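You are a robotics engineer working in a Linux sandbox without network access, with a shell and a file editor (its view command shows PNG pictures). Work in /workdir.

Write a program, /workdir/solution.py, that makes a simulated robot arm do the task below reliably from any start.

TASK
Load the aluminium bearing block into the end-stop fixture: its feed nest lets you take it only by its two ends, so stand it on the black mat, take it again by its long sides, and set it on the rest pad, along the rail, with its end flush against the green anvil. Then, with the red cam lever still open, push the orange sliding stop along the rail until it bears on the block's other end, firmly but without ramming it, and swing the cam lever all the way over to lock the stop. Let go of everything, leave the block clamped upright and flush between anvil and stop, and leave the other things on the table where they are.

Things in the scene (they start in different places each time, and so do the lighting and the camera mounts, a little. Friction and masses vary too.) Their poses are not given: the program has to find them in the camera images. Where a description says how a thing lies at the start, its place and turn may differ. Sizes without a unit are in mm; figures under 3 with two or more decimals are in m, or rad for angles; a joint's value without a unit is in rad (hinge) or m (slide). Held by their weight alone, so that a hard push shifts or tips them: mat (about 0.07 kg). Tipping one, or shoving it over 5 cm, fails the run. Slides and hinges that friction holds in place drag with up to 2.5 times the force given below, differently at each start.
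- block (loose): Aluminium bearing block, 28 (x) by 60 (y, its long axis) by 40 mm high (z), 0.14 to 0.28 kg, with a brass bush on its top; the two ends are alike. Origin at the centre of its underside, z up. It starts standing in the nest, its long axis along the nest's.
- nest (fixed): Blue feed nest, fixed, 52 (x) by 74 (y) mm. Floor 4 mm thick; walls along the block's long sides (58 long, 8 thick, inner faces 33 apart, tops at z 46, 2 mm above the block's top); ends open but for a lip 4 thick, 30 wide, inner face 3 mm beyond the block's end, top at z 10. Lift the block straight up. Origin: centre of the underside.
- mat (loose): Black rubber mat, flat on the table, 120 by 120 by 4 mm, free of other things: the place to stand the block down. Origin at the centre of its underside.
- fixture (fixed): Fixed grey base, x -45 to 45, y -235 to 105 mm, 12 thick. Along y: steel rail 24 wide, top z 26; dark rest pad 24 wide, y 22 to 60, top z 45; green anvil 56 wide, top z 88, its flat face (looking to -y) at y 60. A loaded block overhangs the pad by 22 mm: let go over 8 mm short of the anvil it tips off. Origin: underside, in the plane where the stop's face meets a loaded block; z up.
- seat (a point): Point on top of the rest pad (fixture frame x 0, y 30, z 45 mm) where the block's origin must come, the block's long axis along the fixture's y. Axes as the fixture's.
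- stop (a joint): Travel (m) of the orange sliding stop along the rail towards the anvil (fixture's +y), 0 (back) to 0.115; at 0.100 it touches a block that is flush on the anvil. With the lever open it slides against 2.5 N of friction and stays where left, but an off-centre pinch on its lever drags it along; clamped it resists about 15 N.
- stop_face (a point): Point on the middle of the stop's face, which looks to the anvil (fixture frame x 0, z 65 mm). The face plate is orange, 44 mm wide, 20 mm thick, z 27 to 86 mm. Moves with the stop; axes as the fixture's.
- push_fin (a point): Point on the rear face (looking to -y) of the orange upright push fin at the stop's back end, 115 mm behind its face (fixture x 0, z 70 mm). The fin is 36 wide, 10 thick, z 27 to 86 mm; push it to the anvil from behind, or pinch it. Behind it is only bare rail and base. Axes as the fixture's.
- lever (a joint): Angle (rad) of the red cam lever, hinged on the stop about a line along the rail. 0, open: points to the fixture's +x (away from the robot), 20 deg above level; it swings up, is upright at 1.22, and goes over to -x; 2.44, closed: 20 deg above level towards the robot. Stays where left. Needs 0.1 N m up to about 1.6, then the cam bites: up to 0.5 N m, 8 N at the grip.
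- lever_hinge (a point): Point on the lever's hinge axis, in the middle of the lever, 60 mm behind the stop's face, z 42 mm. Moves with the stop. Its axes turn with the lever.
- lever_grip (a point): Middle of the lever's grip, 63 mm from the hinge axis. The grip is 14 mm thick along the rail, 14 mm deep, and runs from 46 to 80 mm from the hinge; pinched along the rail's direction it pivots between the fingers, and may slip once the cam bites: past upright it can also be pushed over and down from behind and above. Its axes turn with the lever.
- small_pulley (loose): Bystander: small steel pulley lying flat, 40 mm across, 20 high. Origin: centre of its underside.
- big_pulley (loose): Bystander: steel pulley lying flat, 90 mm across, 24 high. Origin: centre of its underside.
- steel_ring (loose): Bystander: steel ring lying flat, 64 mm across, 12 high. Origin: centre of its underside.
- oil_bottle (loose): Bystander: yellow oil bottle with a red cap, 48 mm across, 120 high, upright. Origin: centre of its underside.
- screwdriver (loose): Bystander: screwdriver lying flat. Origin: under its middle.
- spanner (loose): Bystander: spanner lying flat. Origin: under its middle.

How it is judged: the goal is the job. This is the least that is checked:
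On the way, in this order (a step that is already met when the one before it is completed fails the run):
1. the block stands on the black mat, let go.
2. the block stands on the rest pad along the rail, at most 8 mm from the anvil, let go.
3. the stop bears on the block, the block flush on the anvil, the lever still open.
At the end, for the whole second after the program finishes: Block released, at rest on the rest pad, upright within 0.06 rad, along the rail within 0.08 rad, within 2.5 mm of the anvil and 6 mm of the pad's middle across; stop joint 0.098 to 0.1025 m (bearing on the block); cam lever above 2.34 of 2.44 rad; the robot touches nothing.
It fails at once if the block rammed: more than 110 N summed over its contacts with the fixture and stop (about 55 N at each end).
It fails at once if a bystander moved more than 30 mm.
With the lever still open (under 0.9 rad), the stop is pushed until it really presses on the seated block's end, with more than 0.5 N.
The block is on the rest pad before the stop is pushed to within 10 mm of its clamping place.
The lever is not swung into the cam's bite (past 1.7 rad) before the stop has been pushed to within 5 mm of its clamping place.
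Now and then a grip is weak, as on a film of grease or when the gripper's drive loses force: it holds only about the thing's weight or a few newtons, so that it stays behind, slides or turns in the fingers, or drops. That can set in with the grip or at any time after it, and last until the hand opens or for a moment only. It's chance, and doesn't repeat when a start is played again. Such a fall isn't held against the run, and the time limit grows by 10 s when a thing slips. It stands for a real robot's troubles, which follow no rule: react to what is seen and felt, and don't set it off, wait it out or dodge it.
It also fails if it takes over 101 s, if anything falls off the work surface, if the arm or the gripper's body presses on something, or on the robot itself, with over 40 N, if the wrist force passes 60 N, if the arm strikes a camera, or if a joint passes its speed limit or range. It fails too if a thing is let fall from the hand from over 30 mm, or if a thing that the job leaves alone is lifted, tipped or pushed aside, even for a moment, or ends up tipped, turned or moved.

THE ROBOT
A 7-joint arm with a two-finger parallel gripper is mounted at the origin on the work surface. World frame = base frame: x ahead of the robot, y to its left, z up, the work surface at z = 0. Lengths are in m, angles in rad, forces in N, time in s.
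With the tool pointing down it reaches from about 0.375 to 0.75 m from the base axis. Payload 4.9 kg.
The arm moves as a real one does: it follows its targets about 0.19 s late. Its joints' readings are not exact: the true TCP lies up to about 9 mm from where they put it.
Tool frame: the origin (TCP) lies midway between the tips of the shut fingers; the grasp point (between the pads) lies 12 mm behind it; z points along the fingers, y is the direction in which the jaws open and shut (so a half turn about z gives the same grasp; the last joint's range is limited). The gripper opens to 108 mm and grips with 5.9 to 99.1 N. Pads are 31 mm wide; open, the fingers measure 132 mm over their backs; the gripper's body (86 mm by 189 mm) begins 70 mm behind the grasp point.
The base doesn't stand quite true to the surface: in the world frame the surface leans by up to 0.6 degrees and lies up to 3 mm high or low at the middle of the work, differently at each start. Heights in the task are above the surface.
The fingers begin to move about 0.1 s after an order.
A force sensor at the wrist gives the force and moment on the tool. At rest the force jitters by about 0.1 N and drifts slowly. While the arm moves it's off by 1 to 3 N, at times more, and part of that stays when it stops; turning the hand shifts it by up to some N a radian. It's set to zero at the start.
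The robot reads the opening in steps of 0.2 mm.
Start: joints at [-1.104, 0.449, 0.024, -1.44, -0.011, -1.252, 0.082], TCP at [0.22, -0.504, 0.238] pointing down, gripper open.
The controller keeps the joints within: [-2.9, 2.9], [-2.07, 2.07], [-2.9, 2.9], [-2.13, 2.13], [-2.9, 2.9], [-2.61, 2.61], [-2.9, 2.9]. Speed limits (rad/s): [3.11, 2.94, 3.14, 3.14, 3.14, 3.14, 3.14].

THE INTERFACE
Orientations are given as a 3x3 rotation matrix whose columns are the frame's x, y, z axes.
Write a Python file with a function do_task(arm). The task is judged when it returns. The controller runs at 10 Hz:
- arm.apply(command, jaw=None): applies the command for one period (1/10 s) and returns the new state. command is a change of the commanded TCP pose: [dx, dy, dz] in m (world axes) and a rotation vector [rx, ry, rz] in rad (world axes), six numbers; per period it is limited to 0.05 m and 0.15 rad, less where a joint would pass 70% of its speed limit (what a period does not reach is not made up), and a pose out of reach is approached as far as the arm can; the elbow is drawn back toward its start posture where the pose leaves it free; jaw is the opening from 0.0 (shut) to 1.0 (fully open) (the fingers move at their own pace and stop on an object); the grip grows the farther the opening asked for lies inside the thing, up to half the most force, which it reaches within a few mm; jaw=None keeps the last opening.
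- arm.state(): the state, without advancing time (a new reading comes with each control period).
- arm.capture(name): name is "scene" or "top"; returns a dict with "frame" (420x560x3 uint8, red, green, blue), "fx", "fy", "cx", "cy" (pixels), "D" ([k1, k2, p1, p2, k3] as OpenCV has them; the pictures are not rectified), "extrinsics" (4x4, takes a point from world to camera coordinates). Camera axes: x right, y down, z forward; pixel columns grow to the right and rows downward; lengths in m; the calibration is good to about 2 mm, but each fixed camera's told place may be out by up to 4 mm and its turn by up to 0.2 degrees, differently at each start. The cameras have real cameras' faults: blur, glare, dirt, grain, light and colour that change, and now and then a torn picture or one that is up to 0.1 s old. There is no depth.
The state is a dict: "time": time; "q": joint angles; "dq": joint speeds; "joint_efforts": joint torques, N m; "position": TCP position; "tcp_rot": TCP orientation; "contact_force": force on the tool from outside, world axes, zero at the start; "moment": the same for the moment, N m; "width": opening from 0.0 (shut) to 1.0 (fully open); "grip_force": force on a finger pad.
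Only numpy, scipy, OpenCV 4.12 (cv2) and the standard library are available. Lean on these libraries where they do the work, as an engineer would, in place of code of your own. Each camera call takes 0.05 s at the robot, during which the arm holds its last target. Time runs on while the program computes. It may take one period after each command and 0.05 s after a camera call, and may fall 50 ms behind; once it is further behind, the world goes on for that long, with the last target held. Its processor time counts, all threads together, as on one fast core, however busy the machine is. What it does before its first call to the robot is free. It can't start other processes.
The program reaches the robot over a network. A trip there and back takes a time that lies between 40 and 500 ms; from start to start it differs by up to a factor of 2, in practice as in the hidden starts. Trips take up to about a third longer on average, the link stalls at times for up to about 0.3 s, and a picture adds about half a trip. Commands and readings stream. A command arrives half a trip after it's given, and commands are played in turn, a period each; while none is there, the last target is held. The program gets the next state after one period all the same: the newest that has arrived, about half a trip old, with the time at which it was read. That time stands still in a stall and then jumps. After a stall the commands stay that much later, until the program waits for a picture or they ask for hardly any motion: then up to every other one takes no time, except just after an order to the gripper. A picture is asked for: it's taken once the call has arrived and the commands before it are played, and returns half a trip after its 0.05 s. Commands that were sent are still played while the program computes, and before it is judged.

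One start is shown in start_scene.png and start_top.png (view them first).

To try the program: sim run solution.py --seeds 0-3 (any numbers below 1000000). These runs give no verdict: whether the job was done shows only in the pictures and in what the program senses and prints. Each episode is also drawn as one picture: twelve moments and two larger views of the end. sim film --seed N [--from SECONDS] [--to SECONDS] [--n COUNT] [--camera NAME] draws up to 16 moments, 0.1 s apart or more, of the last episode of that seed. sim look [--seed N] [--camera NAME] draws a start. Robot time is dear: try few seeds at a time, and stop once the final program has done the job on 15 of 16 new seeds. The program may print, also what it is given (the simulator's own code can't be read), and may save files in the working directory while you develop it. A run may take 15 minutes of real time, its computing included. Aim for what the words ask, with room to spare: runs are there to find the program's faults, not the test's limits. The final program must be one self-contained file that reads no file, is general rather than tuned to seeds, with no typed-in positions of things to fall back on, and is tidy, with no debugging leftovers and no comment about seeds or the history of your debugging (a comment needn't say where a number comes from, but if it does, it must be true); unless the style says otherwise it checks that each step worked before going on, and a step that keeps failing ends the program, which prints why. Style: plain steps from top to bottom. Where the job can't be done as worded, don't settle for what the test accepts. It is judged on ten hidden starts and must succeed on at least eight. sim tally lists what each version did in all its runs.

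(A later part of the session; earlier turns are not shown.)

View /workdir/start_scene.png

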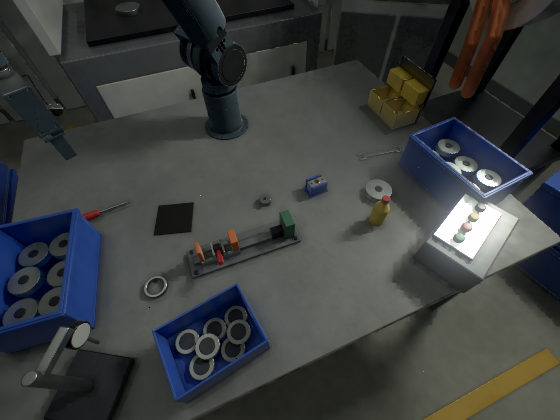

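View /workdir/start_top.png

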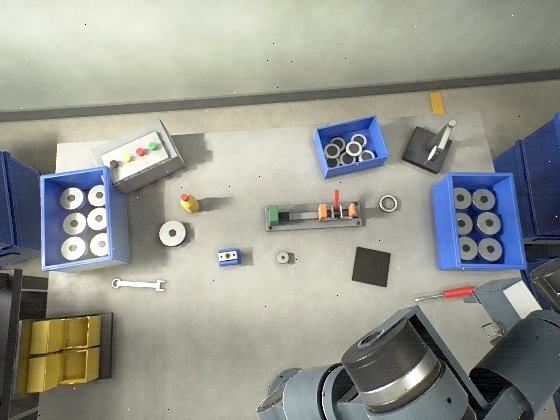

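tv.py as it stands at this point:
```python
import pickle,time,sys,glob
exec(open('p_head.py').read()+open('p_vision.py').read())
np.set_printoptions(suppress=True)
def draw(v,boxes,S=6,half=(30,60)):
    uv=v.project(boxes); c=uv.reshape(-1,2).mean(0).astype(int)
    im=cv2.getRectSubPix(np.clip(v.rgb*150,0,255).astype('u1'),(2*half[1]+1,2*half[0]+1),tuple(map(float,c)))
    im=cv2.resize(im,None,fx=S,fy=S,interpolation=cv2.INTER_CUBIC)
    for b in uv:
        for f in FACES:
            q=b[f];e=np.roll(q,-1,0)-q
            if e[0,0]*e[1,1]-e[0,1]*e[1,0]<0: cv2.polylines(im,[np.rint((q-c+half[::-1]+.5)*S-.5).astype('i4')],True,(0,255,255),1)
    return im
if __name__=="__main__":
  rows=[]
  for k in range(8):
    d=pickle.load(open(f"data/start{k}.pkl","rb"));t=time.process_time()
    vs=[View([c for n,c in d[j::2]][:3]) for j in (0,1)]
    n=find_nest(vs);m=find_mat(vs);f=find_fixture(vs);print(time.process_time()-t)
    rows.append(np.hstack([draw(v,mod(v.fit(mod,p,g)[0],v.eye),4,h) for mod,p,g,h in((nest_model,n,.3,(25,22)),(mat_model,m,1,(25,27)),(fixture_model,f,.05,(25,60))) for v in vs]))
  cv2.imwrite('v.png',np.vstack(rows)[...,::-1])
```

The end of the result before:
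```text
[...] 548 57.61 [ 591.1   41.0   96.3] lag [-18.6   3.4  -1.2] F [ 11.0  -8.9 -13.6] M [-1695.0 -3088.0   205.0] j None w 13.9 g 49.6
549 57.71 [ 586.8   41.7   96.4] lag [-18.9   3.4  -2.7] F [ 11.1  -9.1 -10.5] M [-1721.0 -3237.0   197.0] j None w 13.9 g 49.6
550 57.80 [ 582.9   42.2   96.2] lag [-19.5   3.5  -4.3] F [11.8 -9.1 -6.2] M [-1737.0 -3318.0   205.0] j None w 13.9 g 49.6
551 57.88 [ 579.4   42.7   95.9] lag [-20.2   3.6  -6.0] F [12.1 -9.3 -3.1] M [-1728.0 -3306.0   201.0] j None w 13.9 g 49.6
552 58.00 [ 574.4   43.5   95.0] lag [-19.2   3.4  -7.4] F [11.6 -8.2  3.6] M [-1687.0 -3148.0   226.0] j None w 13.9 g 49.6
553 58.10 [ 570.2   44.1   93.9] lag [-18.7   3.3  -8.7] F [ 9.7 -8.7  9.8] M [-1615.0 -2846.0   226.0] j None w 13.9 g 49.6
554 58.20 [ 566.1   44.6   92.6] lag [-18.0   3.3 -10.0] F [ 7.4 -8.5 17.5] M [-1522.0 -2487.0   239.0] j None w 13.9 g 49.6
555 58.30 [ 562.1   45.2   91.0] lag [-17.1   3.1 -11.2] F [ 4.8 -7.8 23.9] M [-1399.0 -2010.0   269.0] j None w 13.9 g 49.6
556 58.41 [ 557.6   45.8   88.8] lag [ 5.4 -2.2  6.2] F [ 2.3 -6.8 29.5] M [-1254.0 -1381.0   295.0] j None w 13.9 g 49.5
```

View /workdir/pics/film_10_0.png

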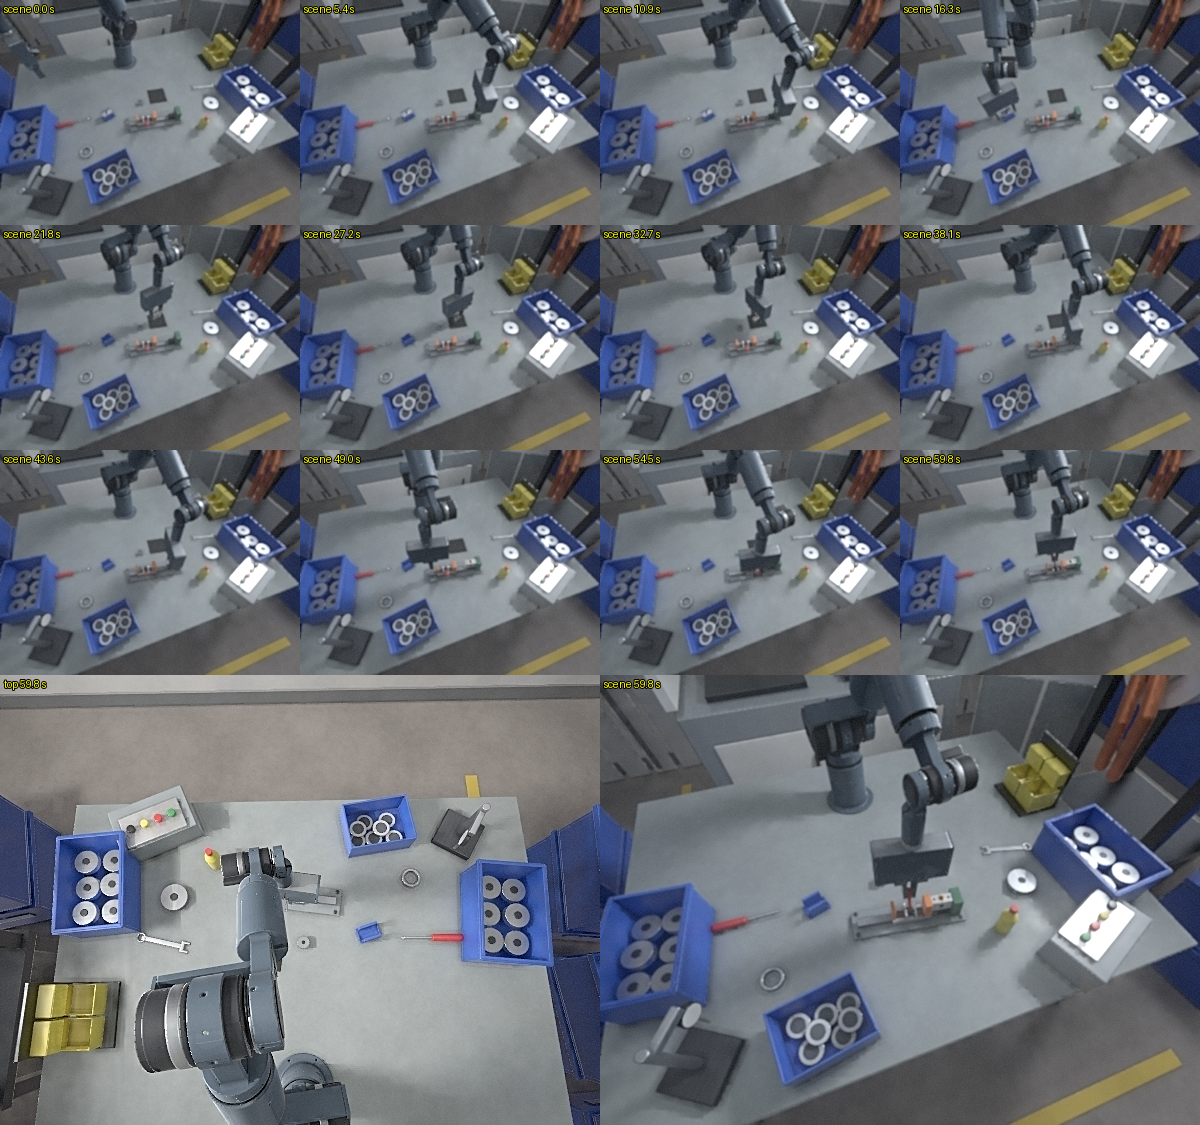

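```bash
cd /workdir; cat > v2.py <<'E'
import pickle,sys,cv2,numpy as np
rows,shots=pickle.load(open(f"data/run{sys.argv[1]}.pkl","rb"))
ims=[cv2.resize(c['frame'][110:330,130:430,::-1],None,fx=3,fy=3,interpolation=cv2.INTER_CUBIC) for n,c,s in shots[6:10]]
cv2.imwrite('v.png',np.vstack([np.hstack(ims[:2]),np.hstack(ims[2:])]))
E
python3 v2.py 1
```

View /workdir/v.png

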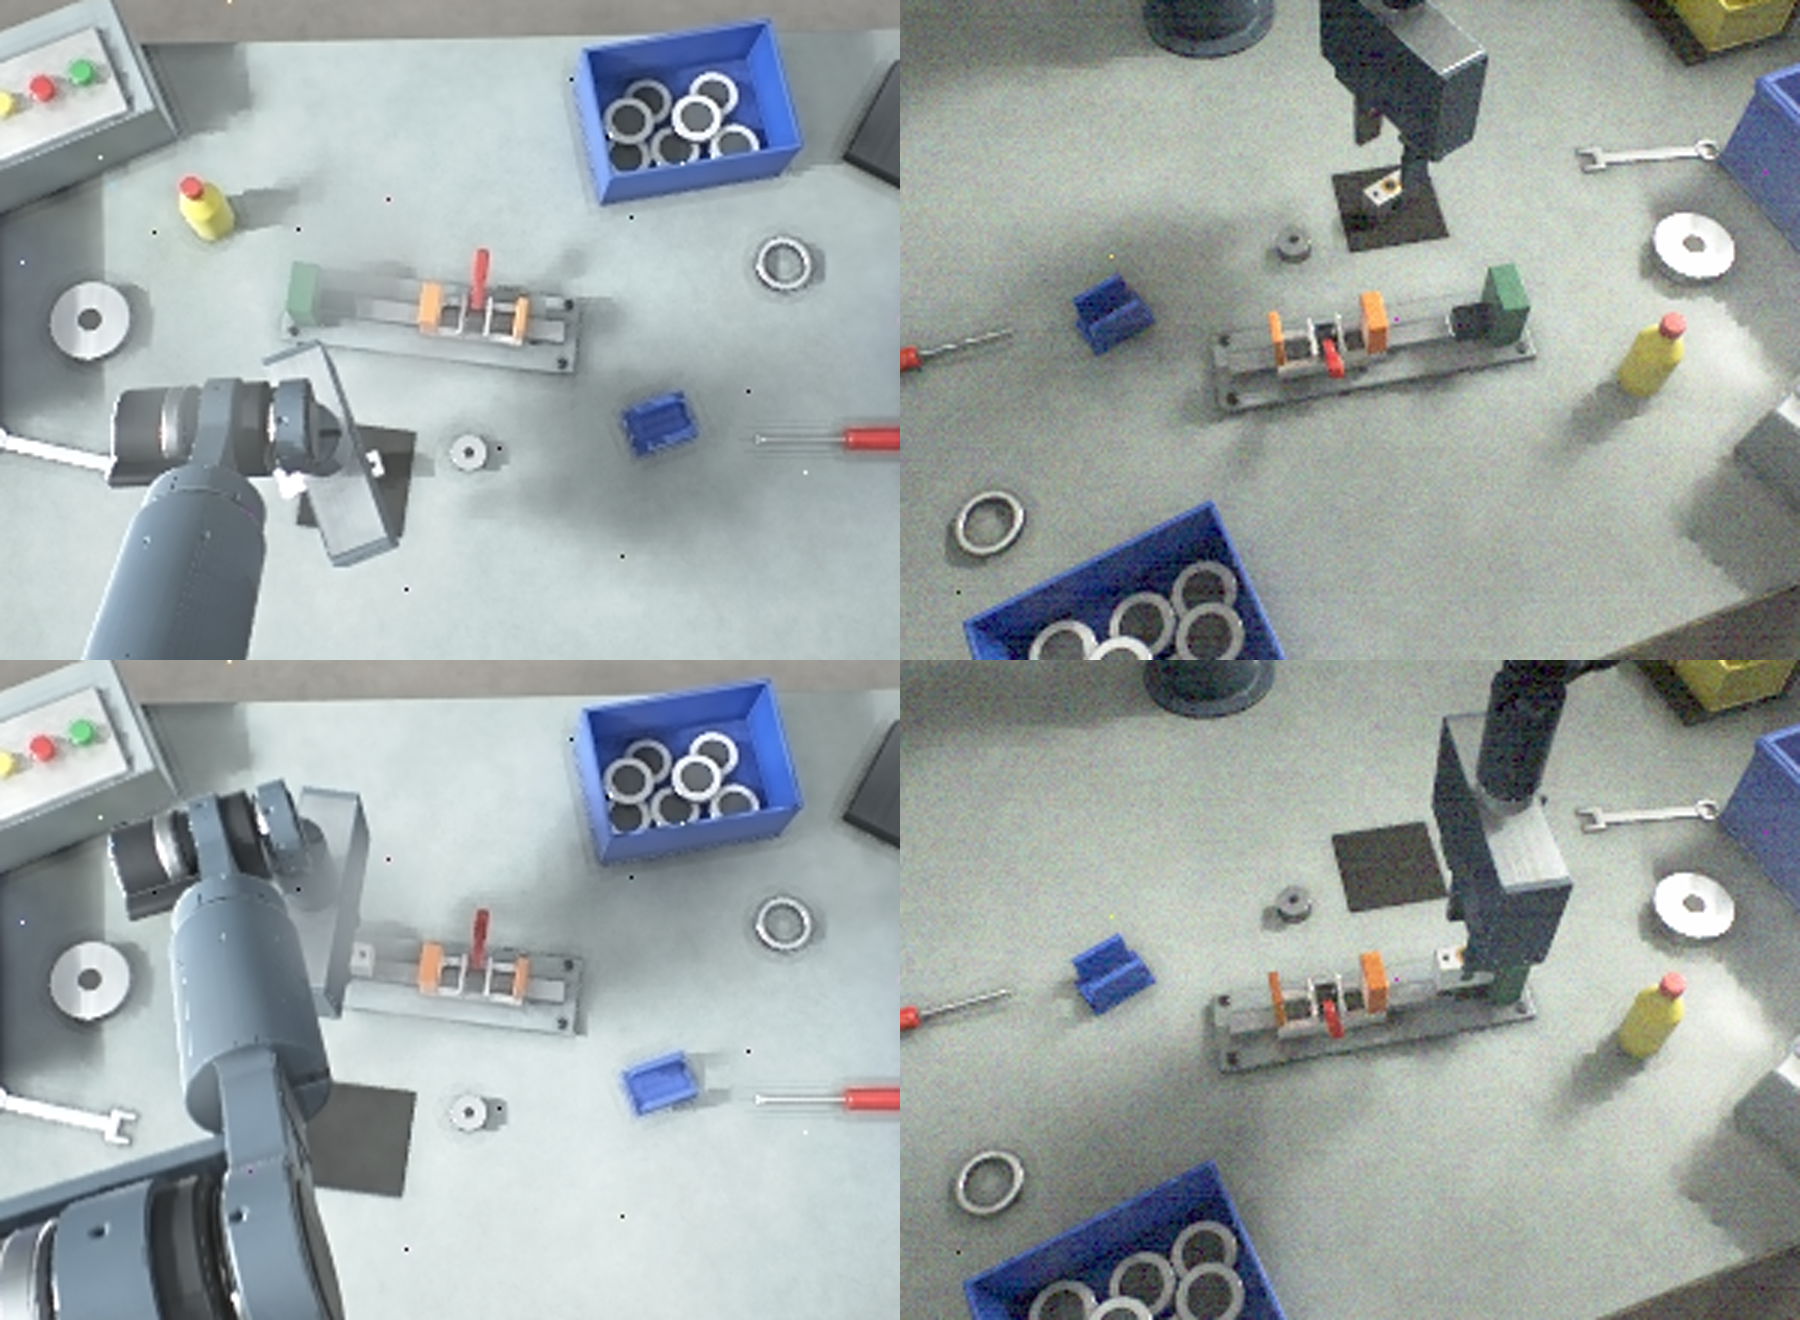

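```bash
cd /workdir; cat > p_exp.py <<'E'

def do_task(arm):
    np.set_printoptions(suppress=True,precision=4)
    vs=[View([arm.capture(n) for _ in range(3)]) for n in ("top","scene")]
    n=find_nest(vs);m=find_mat(vs);f=find_fixture(vs)
    h=Hand(arm)
    def log(*a): print("%.1f"%h.state["time"],*a)
    def snap():
        p=h.target.copy();b=np.arctan2(p[1],p[0]);b=np.sign(b)*max(abs(b)+.55,.9);q=np.array([.47*np.cos(b),.47*np.sin(b),.28])
        h.move(np.r_[p[:2],.15],q,speed=.45);h.settle(.005)
        for k in ("top","scene")*2: arm.capture(k)
        h.move(np.r_[p[:2],.15],p,speed=.45);h.settle()
    N=np.array([n[0],n[1],0])
    h.move(N+.12*UP,rotation=h.facing(n[2],N),opening=.1);h.move(N+.023*UP,speed=.15);h.settle()
    h.grip(.06,.012);w=h.width;log(w)
    for d in (3,2,1.5,1,.7,.4,.2,.1,0,-.2,.3):
        for _ in range(5):h.step(opening=w-d/1000)
        log(d,h.state["grip_force"],h.width)
    for i in range(14):
        h.step(np.r_[h.target[:2],max(h.target[2]-.001,h.position[2]-.003)]);log(h.position,h.force,h.state["grip_force"])
    h.step(h.position,opening=.053);h.move(h.target+.062*UP,speed=.08)
    M=np.array([m[0],m[1],0]);T=M+[0,-.13*np.sign(M[1]),0]+[-.02,0,0]
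    h.move(T+h.target[2]*UP,speed=.2);h.move(T+.03*UP,speed=.1);h.touch(-UP,.03);h.open(.08);snap()
    h.grip(.06);h.move(h.target+.03*UP);h.move(M+h.target[2]*UP,rotation=h.facing(n[2]+.7,M));h.move(M+.034*UP,speed=.1);h.touch(-UP,.03);h.open(.08);snap()
E
cat p_head.py p_vision.py p_hand.py p_exp.py p_log.py > exp.py; sim run exp.py --seeds 10; python3 v2.py 2
```

```text
seed 10: ran (39.74 s, 0.28 s of it while the program computed)
  peaks (forces smoothed over 0.04 s; joint_speed as a share of its limit): {'wrist_N': 37.79, 'joint_speed': 0.3}
  printed:
    nest [ 0.518  -0.1245 -0.7434] [0.0018 0.0042 0.0081] 0.28 0.16
    mat [ 0.4558  0.3008 -0.0188] [0.0003 0.0041 0.0036] 0.02 0.02
    fixture [ 0.6012  0.2042 -0.1361  0.0392  0.2865] [-0.001   0.0038  0.0178  0.0002 -0.0937] 0.09 0.05
    7.9 0.06004084821428571
    8.4 3 49.471201971173286 0.06004084821428571
    8.9 2 49.46603961288929 0.06004084821428571
    9.4 1.5 49.464885368943214 0.06004084821428571
    9.9 1 46.607257425785065 0.06004084821428571
    10.4 0.7 36.377117559313774 0.060250781249999996
    10.9 0.4 26.445879712700844 0.060250781249999996
    11.4 0.2 20.04794843494892 0.060250781249999996
    11.9 0.1 16.948771476745605 0.060250781249999996
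    12.4 0 13.9371956884861 0.060460714285714284
    12.9 -0.2 8.305475637316704 0.060460714285714284
    13.4 0.3 23.261768594384193 0.060250781249999996
    13.5 [ 0.5225 -0.119   0.0231] [ 4.0362  3.0477 -4.3654] 23.2662695646286
    13.6 [ 0.5225 -0.119   0.0231] [ 4.0748  2.9645 -4.4944] 23.263039290905
    13.7 [ 0.5225 -0.119   0.0231] [ 4.2493  2.8712 -4.5056] 23.26343983411789
    13.8 [ 0.5225 -0.119   0.023 ] [ 3.6008  3.1904 -1.5117] 23.30685831606388
    13.9 [ 0.5225 -0.1191  0.023 ] [2.2056 4.3114 7.1947] 23.439069539308548
    14.0 [ 0.5225 -0.1191  0.0229] [-0.9323  6.0688 20.699 ] 23.591640070080757
    14.1 [ 0.5226 -0.1191  0.0228] [-2.028   6.221  23.4849] 23.00216741859913
    14.2 [ 0.5226 -0.1192  0.0227] [-2.9129  7.2089 29.9606] 22.905309945344925
    14.3 [ 0.5226 -0.1192  0.0226] [-3.3026  7.4217 31.1325] 22.91139431297779
    14.4 [ 0.5227 -0.1192  0.0226] [-3.5739  7.525  32.1236] 22.8772484511137
    14.5 [ 0.5227 -0.1192  0.0226] [-3.9568  7.8958 34.1683] 22.84480109810829
    14.6 [ 0.5227 -0.1192  0.0226] [-3.9764  7.95   35.1561] 22.810299396514893
    14.7 [ 0.5227 -0.1192  0.0226] [-3.9346  8.1025 35.9104] 22.81511217355728
    14.8 [ 0.5227 -0.1192  0.0226] [-4.2424  8.0701 35.9529] 22.817004695534706
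    log 2
seed 10 drawn, picture: /workdir/pics/film_11_10.png
1 run
```

View /workdir/v.png

```bash
cd /workdir; cat > tb.py <<'E'
from tv import *
rows=[]
for k in range(8):
    d=pickle.load(open(f"data/start{k}.pkl","rb"))
    vs=[View([c for n,c in d[j::2]][:2]) for j in (0,1)]
    n=find_nest(vs);r=[]
    for v in vs:
        c=v.project(np.array([n[0],n[1],.044]))
        im=cv2.getRectSubPix(v.rgb,(27,21),tuple(np.rint(c)))
        R,G,B=cv2.split(cv2.GaussianBlur(im,(0,0),1));s=(np.minimum(R,1.3*G)-B)
        print(s.max().round(2),end=' ')
        r+=[im*120,np.dstack([s*600]*3)]
    rows.append(np.hstack(r))
cv2.imwrite('v3.png',cv2.resize(np.clip(np.hstack([np.vstack(rows[:4]),np.vstack(rows[4:])]),0,255).astype('u1')[...,::-1],None,fx=8,fy=8,interpolation=cv2.INTER_NEAREST))
E
python3 tb.py | cut -c1-10
```

View /workdir/v3.png

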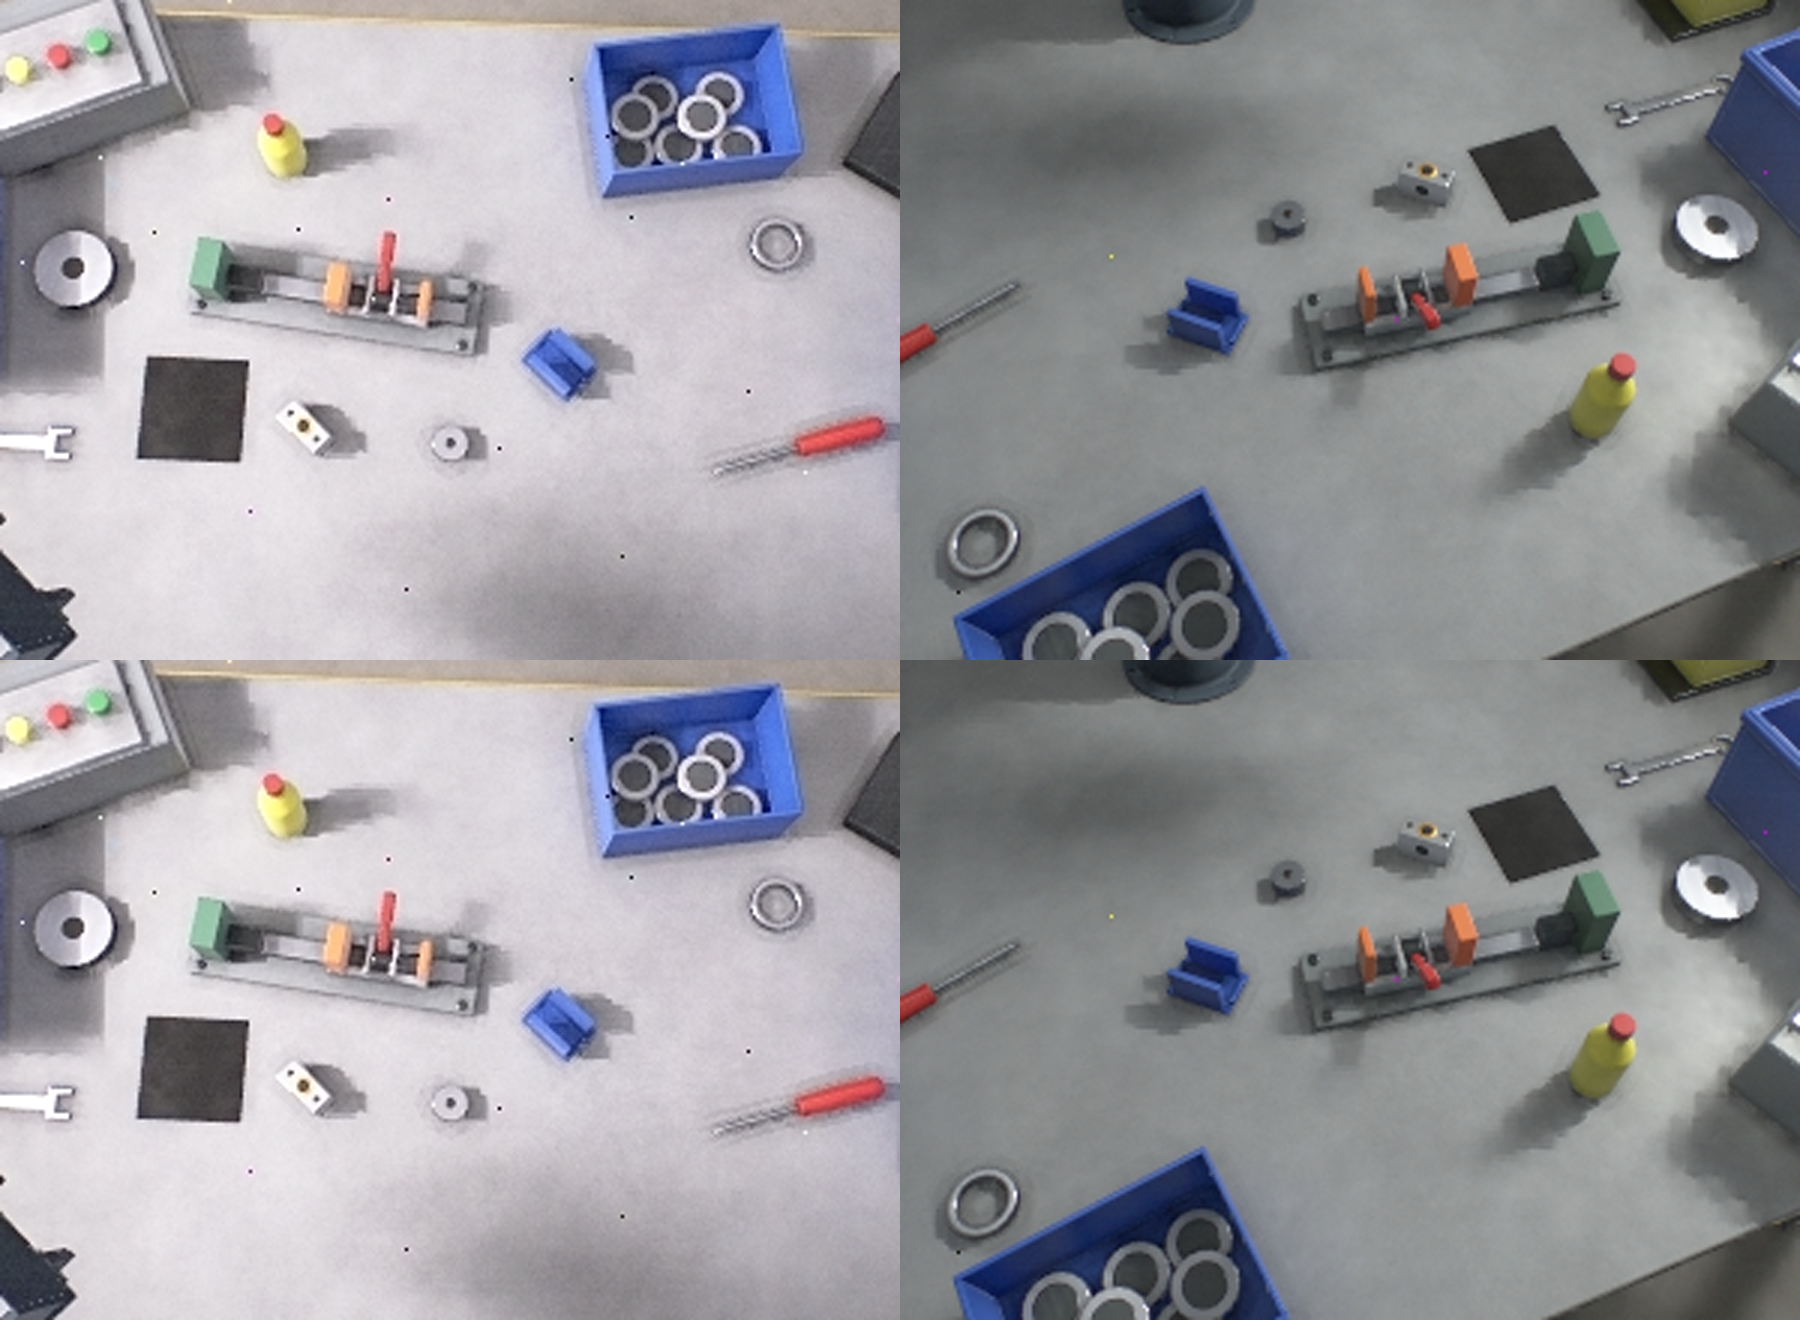

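```text
nest [ 0.4
0.2 0.33 n
0.15 0.26 
0.2 0.22 n
0.2 0.33 n
0.14 0.36 
0.17 0.21 
0.2 0.4 ne
0.08 0.24
```

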